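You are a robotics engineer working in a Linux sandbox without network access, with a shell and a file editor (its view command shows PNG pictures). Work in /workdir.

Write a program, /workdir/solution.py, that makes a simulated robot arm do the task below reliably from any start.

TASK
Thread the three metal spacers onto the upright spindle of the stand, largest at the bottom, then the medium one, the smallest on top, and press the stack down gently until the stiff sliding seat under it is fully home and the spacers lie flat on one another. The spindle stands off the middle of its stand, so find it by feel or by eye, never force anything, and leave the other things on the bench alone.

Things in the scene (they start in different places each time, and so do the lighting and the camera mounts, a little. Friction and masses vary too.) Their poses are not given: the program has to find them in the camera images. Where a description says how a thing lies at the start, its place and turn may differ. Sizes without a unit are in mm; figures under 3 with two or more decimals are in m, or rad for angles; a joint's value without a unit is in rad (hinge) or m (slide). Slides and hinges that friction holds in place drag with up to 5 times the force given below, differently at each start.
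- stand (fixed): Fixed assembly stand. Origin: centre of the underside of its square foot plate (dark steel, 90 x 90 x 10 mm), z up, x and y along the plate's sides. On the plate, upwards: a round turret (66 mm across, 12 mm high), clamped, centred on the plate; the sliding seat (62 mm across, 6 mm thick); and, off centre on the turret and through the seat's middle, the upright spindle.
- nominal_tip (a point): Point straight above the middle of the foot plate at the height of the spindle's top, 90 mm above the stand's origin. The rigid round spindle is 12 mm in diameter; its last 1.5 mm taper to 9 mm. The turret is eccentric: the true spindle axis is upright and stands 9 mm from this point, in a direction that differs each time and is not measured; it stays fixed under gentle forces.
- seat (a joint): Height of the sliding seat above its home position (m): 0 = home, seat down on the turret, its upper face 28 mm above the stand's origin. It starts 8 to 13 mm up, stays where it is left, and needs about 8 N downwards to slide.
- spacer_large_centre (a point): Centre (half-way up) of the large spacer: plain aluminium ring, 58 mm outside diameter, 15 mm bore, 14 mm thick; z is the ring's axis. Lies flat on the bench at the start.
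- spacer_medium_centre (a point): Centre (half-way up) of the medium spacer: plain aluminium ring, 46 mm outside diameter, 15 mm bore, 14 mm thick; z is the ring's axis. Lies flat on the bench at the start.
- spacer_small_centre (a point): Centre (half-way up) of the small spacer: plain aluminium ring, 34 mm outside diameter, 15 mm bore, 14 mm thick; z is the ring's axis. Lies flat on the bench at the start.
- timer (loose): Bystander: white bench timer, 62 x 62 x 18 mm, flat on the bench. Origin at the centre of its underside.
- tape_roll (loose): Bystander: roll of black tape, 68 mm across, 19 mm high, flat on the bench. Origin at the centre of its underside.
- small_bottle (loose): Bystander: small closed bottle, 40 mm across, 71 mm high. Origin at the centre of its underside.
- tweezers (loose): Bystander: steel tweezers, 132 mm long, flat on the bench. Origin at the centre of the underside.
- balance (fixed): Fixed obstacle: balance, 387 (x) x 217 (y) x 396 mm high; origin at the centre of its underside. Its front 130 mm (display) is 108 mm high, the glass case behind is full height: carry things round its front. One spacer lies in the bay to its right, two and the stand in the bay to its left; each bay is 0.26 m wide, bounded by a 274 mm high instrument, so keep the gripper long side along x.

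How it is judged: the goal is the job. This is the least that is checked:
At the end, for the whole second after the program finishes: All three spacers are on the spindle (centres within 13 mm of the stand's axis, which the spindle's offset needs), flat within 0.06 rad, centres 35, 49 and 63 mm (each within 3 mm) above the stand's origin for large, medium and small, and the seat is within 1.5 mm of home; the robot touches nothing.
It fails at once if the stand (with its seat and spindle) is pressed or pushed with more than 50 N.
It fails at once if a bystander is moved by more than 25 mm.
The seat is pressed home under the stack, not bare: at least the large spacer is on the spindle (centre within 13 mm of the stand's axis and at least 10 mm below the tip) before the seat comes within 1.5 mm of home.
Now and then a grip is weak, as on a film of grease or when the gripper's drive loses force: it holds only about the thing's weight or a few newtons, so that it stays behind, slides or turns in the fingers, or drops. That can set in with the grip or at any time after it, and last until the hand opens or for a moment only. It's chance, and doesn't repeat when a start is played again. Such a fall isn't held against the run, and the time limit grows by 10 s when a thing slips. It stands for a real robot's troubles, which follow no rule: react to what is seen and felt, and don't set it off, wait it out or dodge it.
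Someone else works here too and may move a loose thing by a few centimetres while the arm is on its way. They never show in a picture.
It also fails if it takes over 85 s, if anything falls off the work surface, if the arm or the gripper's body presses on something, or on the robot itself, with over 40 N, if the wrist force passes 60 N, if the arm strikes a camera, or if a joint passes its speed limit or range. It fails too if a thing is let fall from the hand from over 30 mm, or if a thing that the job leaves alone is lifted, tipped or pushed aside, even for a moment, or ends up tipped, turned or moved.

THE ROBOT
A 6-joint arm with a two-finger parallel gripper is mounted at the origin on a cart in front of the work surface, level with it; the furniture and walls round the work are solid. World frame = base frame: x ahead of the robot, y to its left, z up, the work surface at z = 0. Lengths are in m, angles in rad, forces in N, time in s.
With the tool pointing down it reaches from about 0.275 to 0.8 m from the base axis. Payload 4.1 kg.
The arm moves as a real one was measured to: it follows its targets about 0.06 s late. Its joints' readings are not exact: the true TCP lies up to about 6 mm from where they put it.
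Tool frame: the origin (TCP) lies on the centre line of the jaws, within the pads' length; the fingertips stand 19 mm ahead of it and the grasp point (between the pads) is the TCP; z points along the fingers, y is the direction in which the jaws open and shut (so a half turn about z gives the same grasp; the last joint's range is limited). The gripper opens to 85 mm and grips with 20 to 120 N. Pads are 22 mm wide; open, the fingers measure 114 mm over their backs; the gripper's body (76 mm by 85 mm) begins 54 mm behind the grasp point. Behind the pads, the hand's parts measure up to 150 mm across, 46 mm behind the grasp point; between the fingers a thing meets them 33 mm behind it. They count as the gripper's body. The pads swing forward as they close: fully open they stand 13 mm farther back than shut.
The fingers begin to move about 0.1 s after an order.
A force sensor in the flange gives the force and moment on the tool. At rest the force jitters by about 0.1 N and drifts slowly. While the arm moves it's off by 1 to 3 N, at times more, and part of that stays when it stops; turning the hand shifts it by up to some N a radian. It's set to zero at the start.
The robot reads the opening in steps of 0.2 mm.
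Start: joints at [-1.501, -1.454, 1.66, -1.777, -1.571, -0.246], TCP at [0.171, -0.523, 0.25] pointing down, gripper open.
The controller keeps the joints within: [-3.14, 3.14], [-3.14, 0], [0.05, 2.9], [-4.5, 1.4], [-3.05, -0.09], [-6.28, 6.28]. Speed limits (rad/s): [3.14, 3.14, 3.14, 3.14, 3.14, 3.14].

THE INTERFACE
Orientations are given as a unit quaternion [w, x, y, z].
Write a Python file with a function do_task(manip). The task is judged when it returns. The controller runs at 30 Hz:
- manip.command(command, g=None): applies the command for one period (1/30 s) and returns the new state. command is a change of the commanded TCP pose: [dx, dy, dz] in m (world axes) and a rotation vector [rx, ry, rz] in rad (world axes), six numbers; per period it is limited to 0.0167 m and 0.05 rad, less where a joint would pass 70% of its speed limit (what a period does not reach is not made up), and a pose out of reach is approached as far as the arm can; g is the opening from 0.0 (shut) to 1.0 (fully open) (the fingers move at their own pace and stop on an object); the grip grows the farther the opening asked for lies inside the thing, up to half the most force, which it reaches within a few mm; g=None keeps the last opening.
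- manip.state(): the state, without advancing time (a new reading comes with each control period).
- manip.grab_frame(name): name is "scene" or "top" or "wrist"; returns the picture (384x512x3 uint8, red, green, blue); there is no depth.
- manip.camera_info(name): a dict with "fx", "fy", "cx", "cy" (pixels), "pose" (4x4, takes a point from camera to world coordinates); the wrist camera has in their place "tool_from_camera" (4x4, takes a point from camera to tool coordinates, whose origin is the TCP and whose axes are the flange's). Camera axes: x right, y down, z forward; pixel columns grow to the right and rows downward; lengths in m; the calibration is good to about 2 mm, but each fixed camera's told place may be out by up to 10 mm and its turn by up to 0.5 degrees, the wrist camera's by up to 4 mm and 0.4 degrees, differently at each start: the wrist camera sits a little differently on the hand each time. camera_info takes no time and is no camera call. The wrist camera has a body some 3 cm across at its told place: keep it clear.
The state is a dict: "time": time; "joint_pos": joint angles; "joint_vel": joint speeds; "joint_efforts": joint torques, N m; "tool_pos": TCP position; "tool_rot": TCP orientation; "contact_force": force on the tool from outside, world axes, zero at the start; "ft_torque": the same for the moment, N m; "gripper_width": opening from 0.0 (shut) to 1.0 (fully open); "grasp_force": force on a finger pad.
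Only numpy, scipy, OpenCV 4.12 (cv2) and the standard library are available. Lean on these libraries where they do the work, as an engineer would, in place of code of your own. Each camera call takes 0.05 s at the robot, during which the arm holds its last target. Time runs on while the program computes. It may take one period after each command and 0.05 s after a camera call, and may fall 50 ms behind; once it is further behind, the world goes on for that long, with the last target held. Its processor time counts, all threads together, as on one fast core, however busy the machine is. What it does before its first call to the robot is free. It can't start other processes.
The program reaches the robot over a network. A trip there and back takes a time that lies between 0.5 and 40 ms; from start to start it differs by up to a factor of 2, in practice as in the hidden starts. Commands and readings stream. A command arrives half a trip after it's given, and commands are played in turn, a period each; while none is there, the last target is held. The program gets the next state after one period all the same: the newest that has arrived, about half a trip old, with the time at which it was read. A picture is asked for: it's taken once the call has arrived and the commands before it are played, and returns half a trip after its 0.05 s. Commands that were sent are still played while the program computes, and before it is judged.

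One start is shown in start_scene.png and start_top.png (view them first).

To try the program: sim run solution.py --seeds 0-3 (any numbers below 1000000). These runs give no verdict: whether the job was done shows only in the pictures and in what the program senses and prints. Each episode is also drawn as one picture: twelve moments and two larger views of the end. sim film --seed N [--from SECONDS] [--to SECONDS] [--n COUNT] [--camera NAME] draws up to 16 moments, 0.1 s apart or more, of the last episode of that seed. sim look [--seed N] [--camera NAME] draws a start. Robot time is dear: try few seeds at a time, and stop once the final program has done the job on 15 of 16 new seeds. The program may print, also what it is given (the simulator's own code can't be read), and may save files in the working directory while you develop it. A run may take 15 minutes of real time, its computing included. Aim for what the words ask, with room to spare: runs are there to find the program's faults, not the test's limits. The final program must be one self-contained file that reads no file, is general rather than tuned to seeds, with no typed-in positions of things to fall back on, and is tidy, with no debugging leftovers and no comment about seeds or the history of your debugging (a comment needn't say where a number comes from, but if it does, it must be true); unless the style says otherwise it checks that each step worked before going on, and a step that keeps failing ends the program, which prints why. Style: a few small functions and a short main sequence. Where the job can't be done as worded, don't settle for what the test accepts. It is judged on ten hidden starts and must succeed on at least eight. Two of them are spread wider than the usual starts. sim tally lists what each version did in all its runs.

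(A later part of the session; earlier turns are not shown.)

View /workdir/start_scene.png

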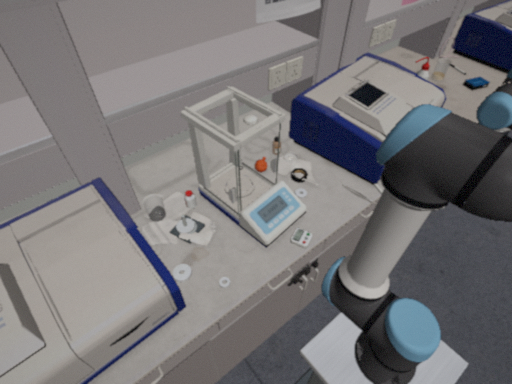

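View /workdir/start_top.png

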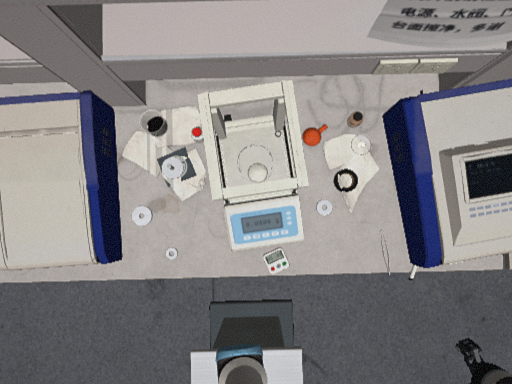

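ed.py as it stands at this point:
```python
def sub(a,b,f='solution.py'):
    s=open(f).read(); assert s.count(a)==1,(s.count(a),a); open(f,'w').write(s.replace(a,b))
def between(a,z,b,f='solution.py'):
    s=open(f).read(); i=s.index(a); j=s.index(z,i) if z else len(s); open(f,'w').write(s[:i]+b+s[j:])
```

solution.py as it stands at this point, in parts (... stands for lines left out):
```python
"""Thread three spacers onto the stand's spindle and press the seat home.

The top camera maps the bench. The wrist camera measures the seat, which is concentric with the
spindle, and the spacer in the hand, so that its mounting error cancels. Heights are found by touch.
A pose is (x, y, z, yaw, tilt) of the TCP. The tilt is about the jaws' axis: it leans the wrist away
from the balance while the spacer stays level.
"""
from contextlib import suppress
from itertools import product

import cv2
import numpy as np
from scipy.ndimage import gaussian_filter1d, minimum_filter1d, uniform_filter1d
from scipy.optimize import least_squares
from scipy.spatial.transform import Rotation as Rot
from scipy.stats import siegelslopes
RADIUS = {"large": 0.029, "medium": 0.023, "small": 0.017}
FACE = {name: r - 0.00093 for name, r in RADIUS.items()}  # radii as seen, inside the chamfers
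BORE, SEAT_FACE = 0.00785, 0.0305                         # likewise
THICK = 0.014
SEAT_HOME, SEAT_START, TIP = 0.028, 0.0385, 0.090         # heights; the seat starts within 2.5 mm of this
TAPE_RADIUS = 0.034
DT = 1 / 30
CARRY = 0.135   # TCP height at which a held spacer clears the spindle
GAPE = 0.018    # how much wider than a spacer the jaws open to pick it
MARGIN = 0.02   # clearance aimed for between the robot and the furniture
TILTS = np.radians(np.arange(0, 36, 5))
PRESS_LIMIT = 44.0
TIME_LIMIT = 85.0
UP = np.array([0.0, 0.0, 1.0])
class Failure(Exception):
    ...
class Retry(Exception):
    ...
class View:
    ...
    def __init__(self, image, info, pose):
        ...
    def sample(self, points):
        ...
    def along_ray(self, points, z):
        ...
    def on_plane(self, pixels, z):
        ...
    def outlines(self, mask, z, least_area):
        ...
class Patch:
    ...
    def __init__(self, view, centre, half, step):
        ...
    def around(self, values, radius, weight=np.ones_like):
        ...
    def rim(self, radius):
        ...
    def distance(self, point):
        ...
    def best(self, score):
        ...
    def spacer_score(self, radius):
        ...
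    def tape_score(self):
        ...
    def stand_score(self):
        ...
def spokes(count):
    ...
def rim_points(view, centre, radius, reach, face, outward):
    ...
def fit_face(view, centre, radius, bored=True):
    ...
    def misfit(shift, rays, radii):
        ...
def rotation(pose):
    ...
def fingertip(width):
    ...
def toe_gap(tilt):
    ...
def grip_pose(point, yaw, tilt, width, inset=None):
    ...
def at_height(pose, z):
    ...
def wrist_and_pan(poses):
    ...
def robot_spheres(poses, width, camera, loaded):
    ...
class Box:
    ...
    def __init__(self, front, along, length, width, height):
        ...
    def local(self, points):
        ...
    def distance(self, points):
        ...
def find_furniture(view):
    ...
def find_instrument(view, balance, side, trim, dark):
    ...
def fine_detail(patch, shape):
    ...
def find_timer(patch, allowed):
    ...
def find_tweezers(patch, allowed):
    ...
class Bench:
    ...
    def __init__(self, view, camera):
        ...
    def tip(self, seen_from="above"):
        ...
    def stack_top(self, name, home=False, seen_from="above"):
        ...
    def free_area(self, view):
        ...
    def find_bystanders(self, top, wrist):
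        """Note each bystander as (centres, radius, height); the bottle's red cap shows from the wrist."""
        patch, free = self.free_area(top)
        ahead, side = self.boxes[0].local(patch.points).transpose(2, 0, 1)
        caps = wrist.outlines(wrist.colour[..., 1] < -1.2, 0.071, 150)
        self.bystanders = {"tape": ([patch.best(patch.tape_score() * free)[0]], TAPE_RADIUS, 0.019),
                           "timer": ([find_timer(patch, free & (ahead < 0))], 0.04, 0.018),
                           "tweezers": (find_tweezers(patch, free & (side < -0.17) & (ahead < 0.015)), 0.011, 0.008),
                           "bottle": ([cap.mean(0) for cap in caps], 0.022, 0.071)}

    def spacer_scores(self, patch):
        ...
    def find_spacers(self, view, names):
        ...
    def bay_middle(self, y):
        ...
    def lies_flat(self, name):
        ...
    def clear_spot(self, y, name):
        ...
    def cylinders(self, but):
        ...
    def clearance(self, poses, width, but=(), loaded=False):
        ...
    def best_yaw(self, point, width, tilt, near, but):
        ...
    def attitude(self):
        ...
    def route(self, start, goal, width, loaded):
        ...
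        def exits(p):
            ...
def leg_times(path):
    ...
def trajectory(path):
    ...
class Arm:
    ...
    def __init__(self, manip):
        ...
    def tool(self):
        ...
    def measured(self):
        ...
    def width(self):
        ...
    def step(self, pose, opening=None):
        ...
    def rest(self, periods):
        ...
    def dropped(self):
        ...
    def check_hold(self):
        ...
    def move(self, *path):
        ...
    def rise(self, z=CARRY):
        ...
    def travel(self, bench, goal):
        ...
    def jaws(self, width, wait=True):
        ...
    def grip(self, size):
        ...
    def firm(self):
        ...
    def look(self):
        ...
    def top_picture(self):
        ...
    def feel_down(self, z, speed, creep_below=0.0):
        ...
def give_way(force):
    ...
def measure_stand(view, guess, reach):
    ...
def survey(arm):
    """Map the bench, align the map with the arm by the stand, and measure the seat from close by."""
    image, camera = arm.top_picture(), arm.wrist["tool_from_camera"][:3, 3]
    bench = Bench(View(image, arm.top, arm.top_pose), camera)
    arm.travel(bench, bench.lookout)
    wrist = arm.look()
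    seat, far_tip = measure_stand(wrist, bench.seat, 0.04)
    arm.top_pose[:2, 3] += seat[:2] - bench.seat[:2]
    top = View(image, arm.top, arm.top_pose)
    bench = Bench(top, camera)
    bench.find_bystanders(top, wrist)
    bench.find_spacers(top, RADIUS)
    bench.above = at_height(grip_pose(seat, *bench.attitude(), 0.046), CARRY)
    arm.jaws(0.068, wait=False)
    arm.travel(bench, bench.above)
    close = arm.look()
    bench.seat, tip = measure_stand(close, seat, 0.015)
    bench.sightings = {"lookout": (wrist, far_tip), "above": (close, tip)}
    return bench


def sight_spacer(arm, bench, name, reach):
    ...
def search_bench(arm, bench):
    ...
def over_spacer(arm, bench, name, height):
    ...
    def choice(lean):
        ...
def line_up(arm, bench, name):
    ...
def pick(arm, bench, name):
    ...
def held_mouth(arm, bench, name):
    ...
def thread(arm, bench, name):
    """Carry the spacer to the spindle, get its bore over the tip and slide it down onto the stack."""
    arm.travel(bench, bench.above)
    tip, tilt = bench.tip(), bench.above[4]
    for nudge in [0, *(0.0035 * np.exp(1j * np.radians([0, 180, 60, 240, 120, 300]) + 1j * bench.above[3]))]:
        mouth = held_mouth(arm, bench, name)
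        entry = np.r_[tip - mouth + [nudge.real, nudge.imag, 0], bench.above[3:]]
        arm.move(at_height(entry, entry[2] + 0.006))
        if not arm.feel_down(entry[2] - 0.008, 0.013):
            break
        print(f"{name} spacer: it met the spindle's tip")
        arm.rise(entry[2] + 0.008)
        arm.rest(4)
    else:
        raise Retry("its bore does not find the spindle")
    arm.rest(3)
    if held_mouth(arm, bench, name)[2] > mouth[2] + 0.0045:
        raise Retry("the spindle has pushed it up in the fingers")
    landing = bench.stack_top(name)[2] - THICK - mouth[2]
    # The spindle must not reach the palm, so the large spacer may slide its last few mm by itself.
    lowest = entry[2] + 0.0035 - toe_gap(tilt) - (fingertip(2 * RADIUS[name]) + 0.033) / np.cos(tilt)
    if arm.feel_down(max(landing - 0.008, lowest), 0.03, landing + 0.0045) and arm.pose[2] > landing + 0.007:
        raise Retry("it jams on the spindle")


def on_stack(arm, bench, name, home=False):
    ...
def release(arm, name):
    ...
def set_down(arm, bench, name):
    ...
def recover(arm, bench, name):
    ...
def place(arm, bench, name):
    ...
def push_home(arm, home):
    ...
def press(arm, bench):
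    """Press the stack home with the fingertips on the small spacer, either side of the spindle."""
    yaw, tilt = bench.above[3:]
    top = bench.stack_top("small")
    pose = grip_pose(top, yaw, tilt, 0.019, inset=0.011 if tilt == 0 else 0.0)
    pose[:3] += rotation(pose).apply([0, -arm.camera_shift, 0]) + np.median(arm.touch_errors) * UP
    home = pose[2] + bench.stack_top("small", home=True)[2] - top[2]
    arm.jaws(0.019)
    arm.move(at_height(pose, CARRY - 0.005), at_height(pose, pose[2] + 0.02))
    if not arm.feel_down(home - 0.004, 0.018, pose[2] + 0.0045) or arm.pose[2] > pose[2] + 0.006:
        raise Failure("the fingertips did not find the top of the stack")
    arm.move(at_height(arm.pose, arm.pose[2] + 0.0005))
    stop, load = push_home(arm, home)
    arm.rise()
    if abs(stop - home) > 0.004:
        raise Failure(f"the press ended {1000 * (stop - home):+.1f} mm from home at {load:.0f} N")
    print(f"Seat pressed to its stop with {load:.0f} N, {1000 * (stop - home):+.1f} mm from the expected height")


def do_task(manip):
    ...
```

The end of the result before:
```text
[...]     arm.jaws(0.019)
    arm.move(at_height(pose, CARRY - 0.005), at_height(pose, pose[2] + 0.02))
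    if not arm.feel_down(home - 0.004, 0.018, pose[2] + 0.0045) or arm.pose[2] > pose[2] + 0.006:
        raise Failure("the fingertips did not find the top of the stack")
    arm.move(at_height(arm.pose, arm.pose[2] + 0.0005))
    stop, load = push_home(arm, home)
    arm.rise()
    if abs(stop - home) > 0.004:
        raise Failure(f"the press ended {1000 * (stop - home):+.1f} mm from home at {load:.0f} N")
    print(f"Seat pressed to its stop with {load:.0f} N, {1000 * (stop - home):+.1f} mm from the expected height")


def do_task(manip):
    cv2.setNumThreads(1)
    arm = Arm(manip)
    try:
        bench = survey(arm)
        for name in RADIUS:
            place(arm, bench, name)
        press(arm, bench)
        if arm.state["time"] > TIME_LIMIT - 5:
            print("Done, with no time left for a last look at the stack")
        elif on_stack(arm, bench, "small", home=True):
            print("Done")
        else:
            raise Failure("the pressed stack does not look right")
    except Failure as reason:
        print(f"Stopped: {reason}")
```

```bash
cd /workdir; python3 - <<'E'
from ed import *
sub("    arm.jaws(0.019)\n    arm.move(at_height(pose, CARRY - 0.005), at_height(pose, pose[2] + 0.02))","    arm.jaws(0.019, wait=False)\n    arm.travel(bench, at_height(pose, CARRY))\n    arm.move(at_height(pose, pose[2] + 0.02))")
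sub("wrist.colour[..., 1] < -1.2","wrist.colour[..., 1] < np.median(wrist.colour[..., 1]) - 0.7")
sub("""The top camera maps the bench. The wrist camera measures the seat, which is concentric with the
spindle, and the spacer in the hand, so that its mounting error cancels. Heights are found by touch.""","""The top camera maps the bench. The wrist camera measures both the spindle's tip and the spacer in the
hand, so that its mounting error cancels. The last part of each descent goes by feel.""")
sub("and measure the seat from close by","and sight the spindle from close by")
sub("    for nudge in [0, *(0.0035 * np.exp(1j * np.radians([0, 180, 60, 240, 120, 300]) + 1j * bench.above[3]))]:","    for nudge in [np.zeros(3), *(0.0035 * spokes(6)[:, 0])]:")
sub("[nudge.real, nudge.imag, 0]","nudge")
E
sed -n '1,/^# -* moving/p' solution.py; sim run solution.py --seeds 1000-1003
```

```text
"""Thread three spacers onto the stand's spindle and press the seat home.

The top camera maps the bench. The wrist camera measures both the spindle's tip and the spacer in the
hand, so that its mounting error cancels. The last part of each descent goes by feel.
A pose is (x, y, z, yaw, tilt) of the TCP. The tilt is about the jaws' axis: it leans the wrist away
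from the balance while the spacer stays level.
"""
from contextlib import suppress
from itertools import product

import cv2
import numpy as np
from scipy.ndimage import gaussian_filter1d, minimum_filter1d, uniform_filter1d
from scipy.optimize import least_squares
from scipy.spatial.transform import Rotation as Rot
from scipy.stats import siegelslopes

RADIUS = {"large": 0.029, "medium": 0.023, "small": 0.017}
FACE = {name: r - 0.00093 for name, r in RADIUS.items()}  # radii as seen, inside the chamfers
BORE, SEAT_FACE = 0.00785, 0.0305                         # likewise
THICK = 0.014
SEAT_HOME, SEAT_START, TIP = 0.028, 0.0385, 0.090         # heights; the seat starts within 2.5 mm of this
TAPE_RADIUS = 0.034
DT = 1 / 30
CARRY = 0.135   # TCP height at which a held spacer clears the spindle
GAPE = 0.018    # how much wider than a spacer the jaws open to pick it
MARGIN = 0.02   # clearance aimed for between the robot and the furniture
TILTS = np.radians(np.arange(0, 36, 5))
PRESS_LIMIT = 44.0
TIME_LIMIT = 85.0
UP = np.array([0.0, 0.0, 1.0])


class Failure(Exception):
    """The job cannot go on."""


class Retry(Exception):
    """This try at a spacer went wrong."""


# ---------------------------------------------------------------- seeing

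class View:
    """One picture together with the camera pose it was taken from."""

    def __init__(self, image, info, pose):
        self.rot, self.eye = pose[:3, :3], pose[:3, 3]
        self.focal, self.middle = [info["fx"], info["fy"]], [info["cx"], info["cy"]]
        # Two channels, brightness and blueness: aluminium is as bright as the bench, but bluer.
        self.colour = cv2.transform(np.log(image.astype(np.float32) + 20),
                                    np.array([[1 / 3, 1 / 3, 1 / 3], [-2, 0, 2]]))

    def sample(self, points):
        c = (points - self.eye) @ self.rot
        pixels = c[..., :2] / c[..., 2:] * self.focal + self.middle
        return cv2.remap(self.colour, pixels.astype(np.float32), None, cv2.INTER_LINEAR,
                         borderMode=cv2.BORDER_REPLICATE)

    def along_ray(self, points, z):
        """The points moved along their lines of sight to the height z."""
        rays = points - self.eye
        return self.eye + rays * (z - self.eye[2]) / rays[..., 2:]

    def on_plane(self, pixels, z):
        rays = np.c_[(pixels - self.middle) / self.focal, np.ones(len(pixels))] @ self.rot.T
        return self.along_ray(self.eye + rays, z)

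    def outlines(self, mask, z, least_area):
        """Outlines of the mask's blobs on the level plane z, largest first."""
        found, _ = cv2.findContours(mask.astype(np.uint8), cv2.RETR_EXTERNAL, cv2.CHAIN_APPROX_NONE)
        found = sorted((c for c in found if cv2.contourArea(c) > least_area), key=cv2.contourArea)
        return [self.on_plane(c[:, 0], z)[:, :2].astype(np.float32) for c in found[::-1]]


class Patch:
    """A level rectangle of the world as a view shows it, searched for round things."""

    def __init__(self, view, centre, half, step):
        x, y = np.meshgrid(*(np.arange(-h, h, step) for h in np.broadcast_to(half, 2)))
        self.step, self.points = step, centre + np.dstack([x, y, 0 * x])
        self.colour = cv2.GaussianBlur(view.sample(self.points), (0, 0), 0.8)
        gx, gy = (cv2.Sobel(self.colour, -1, *d, scale=1 / 8) for d in ((1, 0), (0, 1)))
        xx, yy, xy = (a[..., 0] + a[..., 1] for a in (gx * gx, gy * gy, gx * gy))
        self.edges = [a / (xx + yy + 0.02 ** 2) for a in (xx - yy, 2 * xy)]

    def around(self, values, radius, weight=np.ones_like):
        """For each point, the mean of the values on a circle round it."""
        n = int(radius / self.step) + 2
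        y, x = np.mgrid[-n:n + 1, -n:n + 1]
        band = np.maximum(0, 1 - abs(np.hypot(x, y) - radius / self.step))
        return cv2.filter2D(values, -1, band / band.sum() * weight(2 * np.arctan2(y, x)))

    def rim(self, radius):
        """For each point, the share of a circle round it that runs along an edge."""
        return self.around(self.edges[0], radius, np.cos) + self.around(self.edges[1], radius, np.sin)

    def distance(self, point):
        return np.hypot(self.points[..., 0] - point[0], self.points[..., 1] - point[1])

    def best(self, score):
        at = np.unravel_index(np.argmax(score), score.shape)
        return self.points[at].copy(), score[at]

    def spacer_score(self, radius):
        bright, blue = self.colour[..., 0], self.colour[..., 1]
        inside, outside = radius - 0.0035, radius + 0.0045
        bluer = np.tanh((self.around(blue, inside) - self.around(blue, outside)) / 0.06)
        darker = np.maximum(0, self.around(bright, outside) - self.around(bright, inside) - 0.1)
        return 0.55 * self.rim(radius) + 0.25 * self.rim(BORE) + 0.2 * bluer - 2 * darker

    def tape_score(self):
        darker = self.around(self.colour[..., 0], 0.041) - self.around(self.colour[..., 0], 0.029)
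        return self.rim(TAPE_RADIUS) * np.clip(darker / 0.7, 0, 1)

    def stand_score(self):
        bright = self.colour[..., 0]
        dark = (bright < np.percentile(bright, 60) - 0.3).astype(np.float32)
        on_plate = np.minimum(self.around(dark, 0.043) / 0.25, 1) - 3 * self.around(dark, 0.022)
        spindle = np.tanh((self.around(bright, 0.02) - self.around(bright, 0.003)) / 0.15)
        return (self.rim(SEAT_FACE) + on_plate + spindle) / 3


def spokes(count):
    angle = np.linspace(0, 2 * np.pi, count, endpoint=False)
    return np.c_[np.cos(angle), np.sin(angle), 0 * angle][:, None]


def rim_points(view, centre, radius, reach, face, outward):
    """Points near a level circle where the colour of a face ends, going outward (1) or inward (-1)."""
    radii = radius + outward * np.arange(-reach - 0.001, reach, 0.0001)
    points = centre + spokes(int(radius / 0.0003)) * radii[:, None]
    colour = view.sample(points)
    slope = np.linalg.norm(gaussian_filter1d(colour, 3, axis=1, order=1), axis=2)[:, 10:]
    on_face = 1 / (1 + (np.linalg.norm(gaussian_filter1d(colour, 2, axis=1) - face, axis=2) / 0.15) ** 4)
    return points[np.arange(len(points)), 10 + np.argmax(slope * on_face[:, :-10], axis=1)]


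def fit_face(view, centre, radius, bored=True):
    """Fit the level upper face of a disc of known size: its centre and the share of rim that fits."""
    face = np.median(view.sample(centre + (radius - 0.005) * spokes(48)), axis=(0, 1))
    circles = [(radius, 1), (BORE, -1)] if bored else [(radius, 1)]

    def misfit(shift, rays, radii):
        to_centre = centre + shift / 1000 - view.eye
        return 1000 * (np.linalg.norm(rays * to_centre[2] / rays[:, 2:] - to_centre, axis=1) - radii)

    for reach in (0.0016, 0.0012, 0.0012):
        rims = [rim_points(view, centre, r, reach, face, side) for r, side in circles]
        radii = np.repeat([r for r, _ in circles], [len(rim) for rim in rims])
        fit = least_squares(misfit, np.zeros(3), loss="cauchy", f_scale=0.3, ftol=1e-4, max_nfev=20,
                            args=(np.vstack(rims) - view.eye, radii))
        centre = centre + fit.x / 1000
    return centre, np.mean(abs(fit.fun) < 0.4)


# ---------------------------------------------------------------- the bench and the room on it

def rotation(pose):
    pose = np.asarray(pose)
    return Rot.from_euler("ZYX", np.stack([pose[..., 3], -pose[..., 4], np.pi + 0 * pose[..., 3]], -1))


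def fingertip(width):
    """How far the fingertips stand ahead of the TCP at an opening; the pads swing on an arc."""
    return 0.019 - 0.057 * (0.995 - np.sqrt(1 - (width / 0.114 - 0.105) ** 2))


def toe_gap(tilt):
    """How far above a spacer's underside the fingertips grip it."""
    return 0.004 - 0.003 * tilt


def grip_pose(point, yaw, tilt, width, inset=None):
    """The pose with the pads astride a point, their lowest corner level with it and an inset away."""
    inset = max(0.011 - 0.013 * tilt, 0.004) if inset is None else inset
    corner = rotation([0, 0, 0, yaw, tilt]).apply([-0.011, 0, fingertip(width)])
    return np.r_[point - corner - inset * np.array([np.cos(yaw), np.sin(yaw), 0]), yaw, tilt]


def at_height(pose, z):
    return np.r_[pose[:2], z, pose[3:]]


def wrist_and_pan(poses):
    """The middle of the arm's wrist and the angle of its first joint."""
    wrist = poses[:, :3] + rotation(poses).apply([0, 0, -0.254])
    return wrist, np.arctan2(wrist[:, 1], wrist[:, 0]) - np.arcsin(np.minimum(0.133 / np.hypot(*wrist.T[:2]), 1))


def robot_spheres(poses, width, camera, loaded):
    """Centres and radii of spheres that cover the hand, its camera and load, and the wrist."""
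    tip, knuckle = fingertip(width), 0.044 + 0.13 * width
    finger = [(width / 2 + 0.005, tip - 0.008, 0.011), (width / 2 + 0.007, tip - 0.026, 0.012),
              (width / 2 + 0.011, tip - 0.046, 0.017), (knuckle, tip - 0.065, 0.02), (knuckle - 0.008, -0.085, 0.02)]
    hand = np.array([(0, side * y, z, r) for y, z, r in finger for side in (-1, 1)] + [(*camera, 0.024)]
                    + [(0, 0, z, 0.043) for z in np.linspace(-0.085, -0.275, 6)]
                    + [(side * (width / 2 - 0.01), 0, tip - 0.005, 0.014) for side in (-1, 1) if loaded])
    rot = rotation(poses).as_matrix()
    wrist, pan = wrist_and_pan(poses)
    left = np.c_[-np.sin(pan), np.cos(pan), 0 * pan]
    back = np.cross(left, rot[:, :, 2])
    back /= np.linalg.norm(back, axis=1, keepdims=True)
    arm = [(0.05, 0, 0.043), (0.115, 0, 0.048), (0.1, 0.05, 0.043), (0.1, 0.1, 0.043), (0.1, 0.15, 0.052)]
    centres = np.concatenate([poses[:, None, :3] + hand[:, :3] @ rot.transpose(0, 2, 1),
                              np.stack([wrist + b * back - s * left for b, s, _ in arm], 1)], 1)
    return centres, np.r_[hand[:, 3], [r for _, _, r in arm]]


class Box:
    """An upright block on the bench, given by the middle of its front edge and its heading."""

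    def __init__(self, front, along, length, width, height):
        self.axes = np.array([along, [-along[1], along[0]]])
        self.front, self.centre = front, front + along * length / 2
        self.half, self.height = np.array([length, width]) / 2, height

    def local(self, points):
        return (points[..., :2] - self.centre) @ self.axes.T

    def distance(self, points):
        out = abs(self.local(points)) - self.half
        out = np.array([out[..., 0], out[..., 1], points[..., 2] - self.height])
        return np.linalg.norm(np.maximum(out, 0), axis=0) + np.minimum(out.max(0), 0)


def find_furniture(view):
    """The balance's display and case, from its pale blue panel, and the instruments on either side."""
    bright, blue = cv2.split(cv2.blur(view.colour, (3, 3)))
    pale = np.percentile(bright, 75)
    blue = blue - np.median(blue[bright > pale - 0.35])
    panels = [cv2.minAreaRect(outline) for dimmer, bluer in product((0.35, 0.55), (0.35, 0.2))
              for outline in view.outlines((bright > pale - dimmer) & (blue > bluer), 0.07, 500)]
    panels = [p for p in panels if abs(max(p[1]) - 0.185) < 0.03 and abs(min(p[1]) - 0.09) < 0.025]
    if not panels:
        raise Failure("the balance is not in the top picture")
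    turn = np.radians((panels[0][2] + 45) % 90 - 45)
    along = np.array([np.cos(turn), np.sin(turn)])
    front = panels[0][0] - 0.06 * along
    trim = view.outlines((bright < pale - 0.3) & (blue > min(0.55, np.percentile(blue, 96))), 0, 500)
    return [Box(front, along, 0.13, 0.217, 0.108), Box(front + 0.13 * along, along, 0.257, 0.217, 0.396),
            *(find_instrument(view, front, side, trim, (pale + np.percentile(bright, 10)) / 2 - 0.05) for side in (1, -1))]


def find_instrument(view, balance, side, trim, dark):
    """The instrument that bounds a bay: its dark flank gives the wall, its blue trim the front."""
    x, y = np.meshgrid(balance[0] + np.arange(0, 0.3, 0.01), balance[1] + side * np.arange(0.2, 0.6, 0.002), indexing="ij")
    flank = minimum_filter1d(view.sample(np.dstack([x, y, 0 * x]))[..., 0] < dark, 31, axis=1, origin=-15)
    rows = flank.any(1)
    trim = [o for o in trim if side * (o[:, 1].mean() - balance[1]) > 0.3]
    if rows.sum() < 15 or not trim:
        raise Failure("an instrument beside the bays is not in the top picture")
    slope, offset = siegelslopes(y[0, flank.argmax(1)][rows], x[rows, 0])
    front = np.clip(np.vstack(trim)[:, 0].min(), balance[0] - 0.1, balance[0] - 0.03)
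    along = np.array([1, slope]) / np.hypot(1, slope)
    corner = np.array([front, offset + slope * front])
    return Box(corner + side * 0.2 * np.array([-along[1], along[0]]), along, 0.5, 0.4, 0.274)


def fine_detail(patch, shape):
    """The strength of marks narrower than the given shape, on pale ground."""
    bright = patch.colour[..., 0].copy()
    closed, opened = (cv2.morphologyEx(bright, op, np.ones(shape)) for op in (cv2.MORPH_CLOSE, cv2.MORPH_OPEN))
    return np.clip(closed - opened - 0.01, 0, 0.06) * (closed > np.percentile(bright, 60) - 0.3)


def find_timer(patch, allowed):
    """The middle of the timer, the busiest square beside a red button."""
    button, _ = patch.best(np.where(allowed, -patch.colour[..., 1], -np.inf))
    busy = cv2.GaussianBlur(cv2.blur(fine_detail(patch, (9, 9)) * allowed, (27, 27)), (0, 0), 3)
    return patch.best(busy * (patch.distance(button) < 0.035))[0]


def find_tweezers(patch, allowed):
    """Points along the tweezers, the clearest thin line on the bench."""
    thin = fine_detail(patch, (7, 1)) * allowed
    lines = []
    for turn in np.radians(np.arange(-32, 33, 4)):
        line = np.outer(np.linspace(-0.06, 0.06, 7), [np.cos(turn), np.sin(turn), 0])
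        ends = (32 + line[[0, -1], :2] / patch.step).round().astype(int)
        centre, score = patch.best(cv2.filter2D(thin, -1, cv2.line(np.zeros((65, 65)), *ends, 1)))
        lines.append((score, centre + line))
    score, line = max(lines, key=lambda found: found[0])
    return line if score > 1.3 else []


class Bench:
    """What stands where: the furniture, the stand, the loose spacers and the bystanders."""

    def __init__(self, view, camera):
        self.camera, self.boxes = camera, find_furniture(view)
        self.spacers, self.bystanders = {}, {}
        patch, free = self.free_area(view)
        stand, score = patch.best(patch.stand_score() * free * (self.boxes[0].local(patch.points)[..., 1] > 0.1))
        if score < 0.4:
            raise Failure("the stand is not in the top picture")
        self.seat = view.along_ray(stand, SEAT_START)
        self.metal = np.median(patch.colour[abs(patch.distance(stand) - 0.02) < 0.005], axis=0)
        self.lookout = np.r_[self.seat[0] + 0.02, self.bay_middle(self.seat[1]), 0.23, 0, 0]  # sees the stand aslant
        self.above = None    # the working pose over the spindle
        self.sightings = {}  # the view and the line of sight to the spindle's top, from each of those poses
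        self.levels = {}     # the bench's height as the wrist camera measured it at each spacer

    def tip(self, seen_from="above"):
        """The middle of the spindle's top."""
        view, point = self.sightings[seen_from]
        return view.along_ray(point, np.median(list(self.levels.values())) + TIP)

    def stack_top(self, name, home=False, seen_from="above"):
        """The middle of a spacer's upper face on the spindle, with the seat still up or at home."""
        tip = self.tip(seen_from)
        seat = SEAT_HOME if home else np.clip(self.seat[2] - tip[2] + TIP, SEAT_START - 0.0025, SEAT_START + 0.0025)
        return tip + (seat + THICK * (1 + list(RADIUS).index(name)) - TIP) * UP

    def free_area(self, view):
        """The bench round the balance, and a mask of where loose things can lie within reach."""
        patch = Patch(view, np.r_[self.boxes[0].front + [0.1, 0], THICK], (0.24, 0.46), 0.002)
        free = np.min([box.distance(patch.points) for box in self.boxes], axis=0) > 0.012
        return patch, free & (patch.distance([0, 0]) < 0.8)

    def find_bystanders(self, top, wrist):
        """Note each bystander as (centres, radius, height); the bottle's red cap shows from the wrist."""
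        patch, free = self.free_area(top)
        ahead, side = self.boxes[0].local(patch.points).transpose(2, 0, 1)
        caps = wrist.outlines(wrist.colour[..., 1] < np.median(wrist.colour[..., 1]) - 0.7, 0.071, 150)
        self.bystanders = {"tape": ([patch.best(patch.tape_score() * free)[0]], TAPE_RADIUS, 0.019),
                           "timer": ([find_timer(patch, free & (ahead < 0))], 0.04, 0.018),
                           "tweezers": (find_tweezers(patch, free & (side < -0.17) & (ahead < 0.015)), 0.011, 0.008),
                           "bottle": ([cap.mean(0) for cap in caps], 0.022, 0.071)}

    def spacer_scores(self, patch):
        """How much each point looks like each loose spacer; they have the seat's colour."""
        metal = np.exp(-0.5 * (((patch.colour - self.metal) / [0.15, 0.08]) ** 2).sum(2)).astype(np.float32)
        return {name: 0.7 * patch.spacer_score(FACE[name])
                + 0.3 * (patch.around(metal, r - 0.004) - patch.around(metal, r + 0.004)) for name, r in RADIUS.items()}

    def find_spacers(self, view, names):
        """Find spacers in a top picture, clearest first, on the bench or fallen onto the display."""
        display = self.boxes[0]
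        patch, free = self.free_area(view)
        free &= (patch.distance(self.seat) > 0.035) & (patch.distance(self.bystanders["tape"][0][0]) > 0.02)
        ledge = Patch(view, np.r_[display.centre, display.height + THICK], (0.1, 0.14), 0.002)
        scores, fallen, names = self.spacer_scores(patch), self.spacer_scores(ledge), list(names)
        while names:
            name = max(names, key=lambda n: (scores[n] * free).max())
            place, score = max(patch.best(scores[name] * free),
                               ledge.best(0.75 * fallen[name] * (display.distance(ledge.points) < THICK + 0.001)),
                               key=lambda found: found[1])
            if score < 0.53:
                raise Failure(f"the top picture does not show the {name} spacer lying flat within reach")
            self.spacers[name] = place
            names.remove(name)
            free &= patch.distance(place) > RADIUS[name] + 0.008

    def bay_middle(self, y):
        display, _, left, right = self.boxes
        side, wall = (1, left) if y > display.centre[1] else (-1, right)
        return (display.centre[1] + wall.centre[1] + side * (display.half[1] - wall.half[1])) / 2

    def lies_flat(self, name):
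        """Whether a spacer's face is at the height of one that lies flat on the bench."""
        return not self.levels or self.spacers[name][2] - THICK < np.median(list(self.levels.values())) + 0.0045

    def clear_spot(self, y, name):
        """The place near the middle of a bay that is farthest from all other things."""
        spots = [np.array([self.boxes[0].front[0] + dx, self.bay_middle(y) + dy, THICK])
                 for dx, dy in product((-0.02, 0.02, 0.06, 0.1), (-0.035, 0, 0.035))]
        return max(spots, key=lambda s: min(np.linalg.norm(s[:2] - p[:2]) - r for p, r, _ in self.cylinders([name])))

    def cylinders(self, but):
        """Small things as (centre, radius, height), leaving out those named."""
        things = [(p, RADIUS[name], THICK) for name, p in self.spacers.items() if name not in but]
        things += [(p, radius, height) for centres, radius, height in self.bystanders.values() for p in centres]
        if "stand" not in but:
            things += [(self.seat, 0.055, 0.01), (self.seat, 0.035, 0.041), (self.seat, 0.006, TIP)]
        return things

    def clearance(self, poses, width, but=(), loaded=False):
        """Least distance from the robot to anything, per pose; small things need half the margin."""
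        centres, radii = robot_spheres(np.atleast_2d(poses), width, self.camera, loaded)
        gaps = [box.distance(centres) - radii for box in self.boxes]
        for centre, radius, height in self.cylinders(but):
            aside = np.hypot(centres[..., 0] - centre[0], centres[..., 1] - centre[1]) - radius
            gaps.append(2 * (np.maximum(aside, centres[..., 2] - height) - radii))
        return np.min(gaps, axis=(0, 2))

    def best_yaw(self, point, width, tilt, near, but):
        """The yaw for going straight down to a point, its cost and its room; jaws along x if they fit."""
        yaws = np.radians(np.arange(-140, 141, 10))
        low = np.array([grip_pose(point, yaw, tilt, width) for yaw in yaws])
        room = np.min([self.clearance(low + [0, 0, z, 0, 0], width, but) for z in (0, 0.04, 0.09)], axis=0)
        cost = (np.maximum(0, MARGIN - room) / 0.004) ** 2 + 2 * abs(np.cos(yaws)) + 0.25 * abs(yaws - near)
        best = np.argmin(cost)
        return yaws[best], cost[best], room[best]

    def attitude(self):
        """The yaw at the stand, and the one tilt that leaves room both there and at every spacer."""
        options, names = [], list(RADIUS)
        for tilt in TILTS:
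            yaw, cost, room = self.best_yaw(self.seat, 0.068, tilt, 0, ["stand"])
            picks = sum(self.best_yaw(self.spacers[name] - THICK * UP, 2 * RADIUS[name] + GAPE, tilt, yaw,
                                      names[:i + 1])[1] for i, name in enumerate(names))
            options.append((2 * cost + picks + 5 * tilt, yaw, tilt, room))
        _, yaw, tilt, room = min(options)
        if room < 0:
            raise Failure("no room for the arm at the stand")
        return yaw, tilt

    def route(self, start, goal, width, loaded):
        """The quickest roomy path: direct, or by the middle of a bay, or round the balance's front."""
        lane = self.boxes[0].front[0] - 0.02

        def exits(p):
            places = product({p[0], min(p[0], lane), min(p[0], lane - 0.04)}, {p[1], self.bay_middle(p[1])})
            return [np.r_[x, y, max(p[2], z), p[3:]] for (x, y), z in product(places, (0, 0.2))]

        paths = sorted((np.array([start, a, b, goal]) for a, b in product(exits(start), exits(goal))),
                       key=lambda path: leg_times(path).sum())
        wanted = min(MARGIN, *self.clearance([start, goal], width, loaded=loaded)) - 0.002
        for slack, path in product((0, 0.008), paths):
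            if self.clearance(trajectory(path)[::3], width, loaded=loaded).min() > wanted - slack:
                return path[1:]
        raise Failure("no free path for the arm")


# ---------------------------------------------------------------- moving
seed 1000: ran (59.02 s, 0.43 s of it while the program computed)
  peaks (forces smoothed over 0.04 s; joint_speed as a share of its limit): {'wrist_N': 17.49, 'joint_speed': 0.53}; upsets: ['spacer_large was moved 30 mm at 8.8 s']
  printed:
    Seat pressed to its stop with 17 N, +0.1 mm from the expected height
    Done
seed 1001: ran (51.91 s, 0.52 s of it while the program computed)
  peaks (forces smoothed over 0.04 s; joint_speed as a share of its limit): {'wrist_N': 17.54, 'joint_speed': 0.48}; upsets: ['spacer_large was moved 31 mm at 5.3 s']
  printed:
    Seat pressed to its stop with 18 N, +0.1 mm from the expected height
    Done
seed 1002: ran (54.36 s, 0.47 s of it while the program computed)
  peaks (forces smoothed over 0.04 s; joint_speed as a share of its limit): {'wrist_N': 18.52, 'joint_speed': 0.46}
  printed:
    Seat pressed to its stop with 19 N, +0.2 mm from the expected height
    Done
seed 1003: ran (55.07 s, 0.5 s of it while the program computed)
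  peaks (forces smoothed over 0.04 s; joint_speed as a share of its limit): {'wrist_N': 18.6, 'joint_speed': 0.48}; upsets: ['spacer_large was moved 34 mm at 1.9 s']
  printed:
    Seat pressed to its stop with 19 N, -0.3 mm from the expected height
    Done
seed 1000 drawn, picture: /workdir/pics/film_30_1000.png
seed 1001 drawn, picture: /workdir/pics/film_30_1001.png
seed 1002 drawn, picture: /workdir/pics/film_30_1002.png
seed 1003 drawn, picture: /workdir/pics/film_30_1003.png
4 run
```

```bash
cd /workdir; sim run solution.py --seeds 1004-1009 | grep -v drawn
```

```text
seed 1004: ran (67.43 s, 0.54 s of it while the program computed)
  peaks (forces smoothed over 0.04 s; joint_speed as a share of its limit): {'wrist_N': 20.01, 'joint_speed': 0.56}; upsets: ['spacer_large was moved 32 mm at 8.2 s']
  printed:
    small spacer: the grip is not firm
    Seat pressed to its stop with 18 N, +0.6 mm from the expected height
    Done
seed 1005: ran (58.95 s, 0.52 s of it while the program computed)
  peaks (forces smoothed over 0.04 s; joint_speed as a share of its limit): {'wrist_N': 18.18, 'joint_speed': 0.54}
  printed:
    Seat pressed to its stop with 18 N, +0.2 mm from the expected height
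    Done
seed 1006: ran (55.28 s, 0.55 s of it while the program computed)
  peaks (forces smoothed over 0.04 s; joint_speed as a share of its limit): {'wrist_N': 18.1, 'joint_speed': 0.46}; upsets: ['spacer_large was moved 27 mm at 2.2 s']
  printed:
    Seat pressed to its stop with 18 N, -0.2 mm from the expected height
    Done
seed 1007: ran (57.81 s, 0.57 s of it while the program computed)
  peaks (forces smoothed over 0.04 s; joint_speed as a share of its limit): {'wrist_N': 17.75, 'joint_speed': 0.52}; upsets: ['spacer_large was moved 19 mm at 1.8 s']
  printed:
    Seat pressed to its stop with 18 N, +0.1 mm from the expected height
    Done
seed 1008: ran (60.02 s, 0.56 s of it while the program computed)
  peaks (forces smoothed over 0.04 s; joint_speed as a share of its limit): {'wrist_N': 17.47, 'joint_speed': 0.51}; upsets: ['spacer_large was moved 19 mm at 2.0 s']
  printed:
    Seat pressed to its stop with 18 N, -0.7 mm from the expected height
    Done
seed 1009: ran (58.67 s, 0.53 s of it while the program computed)
  peaks (forces smoothed over 0.04 s; joint_speed as a share of its limit): {'wrist_N': 17.61, 'joint_speed': 0.47}; upsets: ['spacer_large was moved 32 mm at 8.4 s']
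  printed:
    Seat pressed to its stop with 17 N, +0.5 mm from the expected height
    Done
6 run
```

```bash
cd /workdir; sim run solution.py --seeds 1010-1015 | grep -v drawn; sim tally; python3 - <<'E'
import cv2,glob,numpy as np
ims=[cv2.resize(cv2.imread(glob.glob(f'pics/film_*_{s}.png')[0])[675:1125],(480,180),interpolation=3) for s in range(1000,1016)]
cv2.imwrite('m.png',np.vstack([np.hstack(ims[i:i+4]) for i in range(0,16,4)]))
E
```

View /workdir/m.png

```text
seed 1010: ran (54.24 s, 0.51 s of it while the program computed)
  peaks (forces smoothed over 0.04 s; joint_speed as a share of its limit): {'wrist_N': 17.73, 'joint_speed': 0.39}
  printed:
    Seat pressed to its stop with 18 N, -0.1 mm from the expected height
    Done
seed 1011: ran (50.6 s, 0.51 s of it while the program computed)
  peaks (forces smoothed over 0.04 s; joint_speed as a share of its limit): {'wrist_N': 16.9, 'joint_speed': 0.48}; upsets: ['spacer_large was moved 32 mm at 6.9 s']
  printed:
    Seat pressed to its stop with 17 N, +0.3 mm from the expected height
    Done
seed 1012: ran (57.72 s, 0.48 s of it while the program computed)
  peaks (forces smoothed over 0.04 s; joint_speed as a share of its limit): {'wrist_N': 17.91, 'joint_speed': 0.5}
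  printed:
    Seat pressed to its stop with 18 N, -0.6 mm from the expected height
    Done
seed 1013: ran (55.88 s, 0.46 s of it while the program computed)
  peaks (forces smoothed over 0.04 s; joint_speed as a share of its limit): {'wrist_N': 18.16, 'joint_speed': 0.59}; upsets: ['spacer_large was moved 30 mm at 2.3 s']
  printed:
    Seat pressed to its stop with 18 N, -0.2 mm from the expected height
    Done
seed 1014: ran (54.52 s, 0.53 s of it while the program computed)
  peaks (forces smoothed over 0.04 s; joint_speed as a share of its limit): {'wrist_N': 18.3, 'joint_speed': 0.56}
  printed:
    Seat pressed to its stop with 19 N, +0.1 mm from the expected height
    Done
seed 1015: ran (67.6 s, 0.5 s of it while the program computed)
  peaks (forces smoothed over 0.04 s; joint_speed as a share of its limit): {'wrist_N': 17.18, 'joint_speed': 0.53}; upsets: ['spacer_large was moved 29 mm at 9.0 s']
  printed:
    large spacer: it slipped from the hand
    Seat pressed to its stop with 17 N, +0.3 mm from the expected height
    Done
6 run
versions 1-1: 1 runs
version 2, p1.py: 1 runs, on seeds 1; peak wrist force 1 N, highest fall 0 mm, largest shift of a thing to be left alone 0 mm
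version 3, dev.py: 1 runs, on seeds 0; peak wrist force 38 N, highest fall 0 mm, largest shift of a thing to be left alone 0 mm
version 4, dev.py: 2 runs, on seeds 1,5; peak wrist force 18 N, highest fall 1 mm, largest shift of a thing to be left alone 0 mm
version 5, dev.py: 4 runs, on seeds 1,21,39,47; peak wrist force 18 N, highest fall 1 mm, largest shift of a thing to be left alone 0 mm
version 6, dev.py: 4 runs, on seeds 21,23,49,59; peak wrist force 19 N, highest fall 1 mm, largest shift of a thing to be left alone 0 mm
version 7, dev.py: 4 runs, on seeds 100-103; peak wrist force 18 N, highest fall 0 mm, largest shift of a thing to be left alone 0 mm
version 8, dev.py: 4 runs, on seeds 101,104-106; peak wrist force 18 N, highest fall 2 mm, largest shift of a thing to be left alone 0 mm
version 9, dev.py: 1 runs, on seeds 3; peak wrist force 17 N, highest fall 72 mm, largest shift of a thing to be left alone 0 mm
version 10, dev.py: 1 runs, on seeds 19; peak wrist force 12 N, highest fall 49 mm, largest shift of a thing to be left alone 0 mm
version 11, dev.py: 1 runs, on seeds 19; peak wrist force 19 N, highest fall 44 mm, largest shift of a thing to be left alone 0 mm
version 12, dev.py: 2 runs, on seeds 358,362; peak wrist force 18 N, highest fall 1 mm, largest shift of a thing to be left alone 0 mm
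version 13, solution.py as it stands: 16 runs, on seeds 1000-1015; peak wrist force 20 N, highest fall 2 mm, largest shift of a thing to be left alone 0 mm
```

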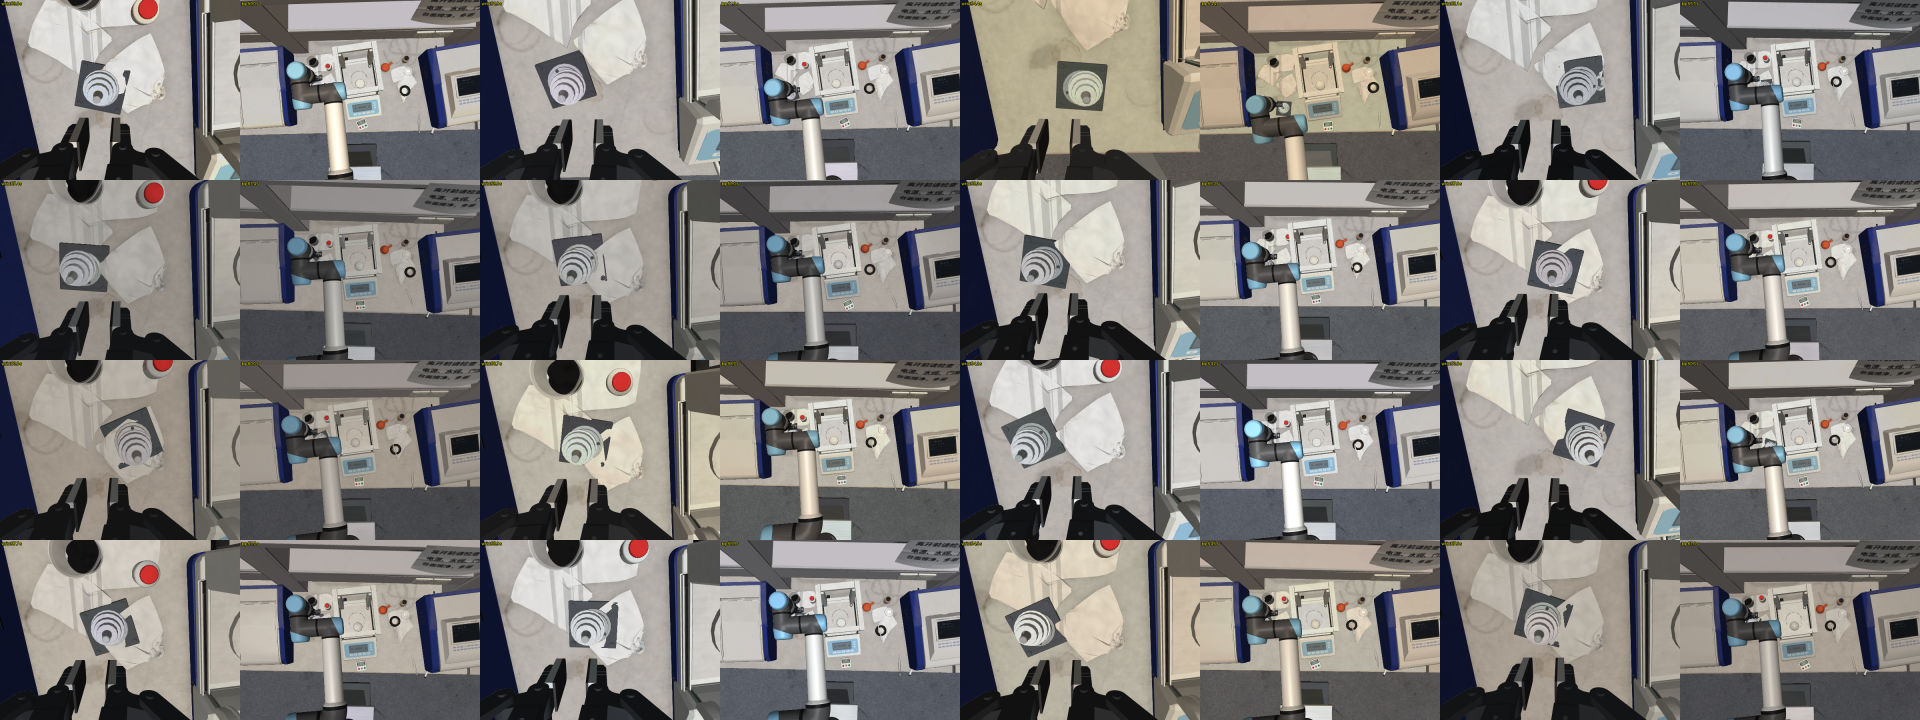

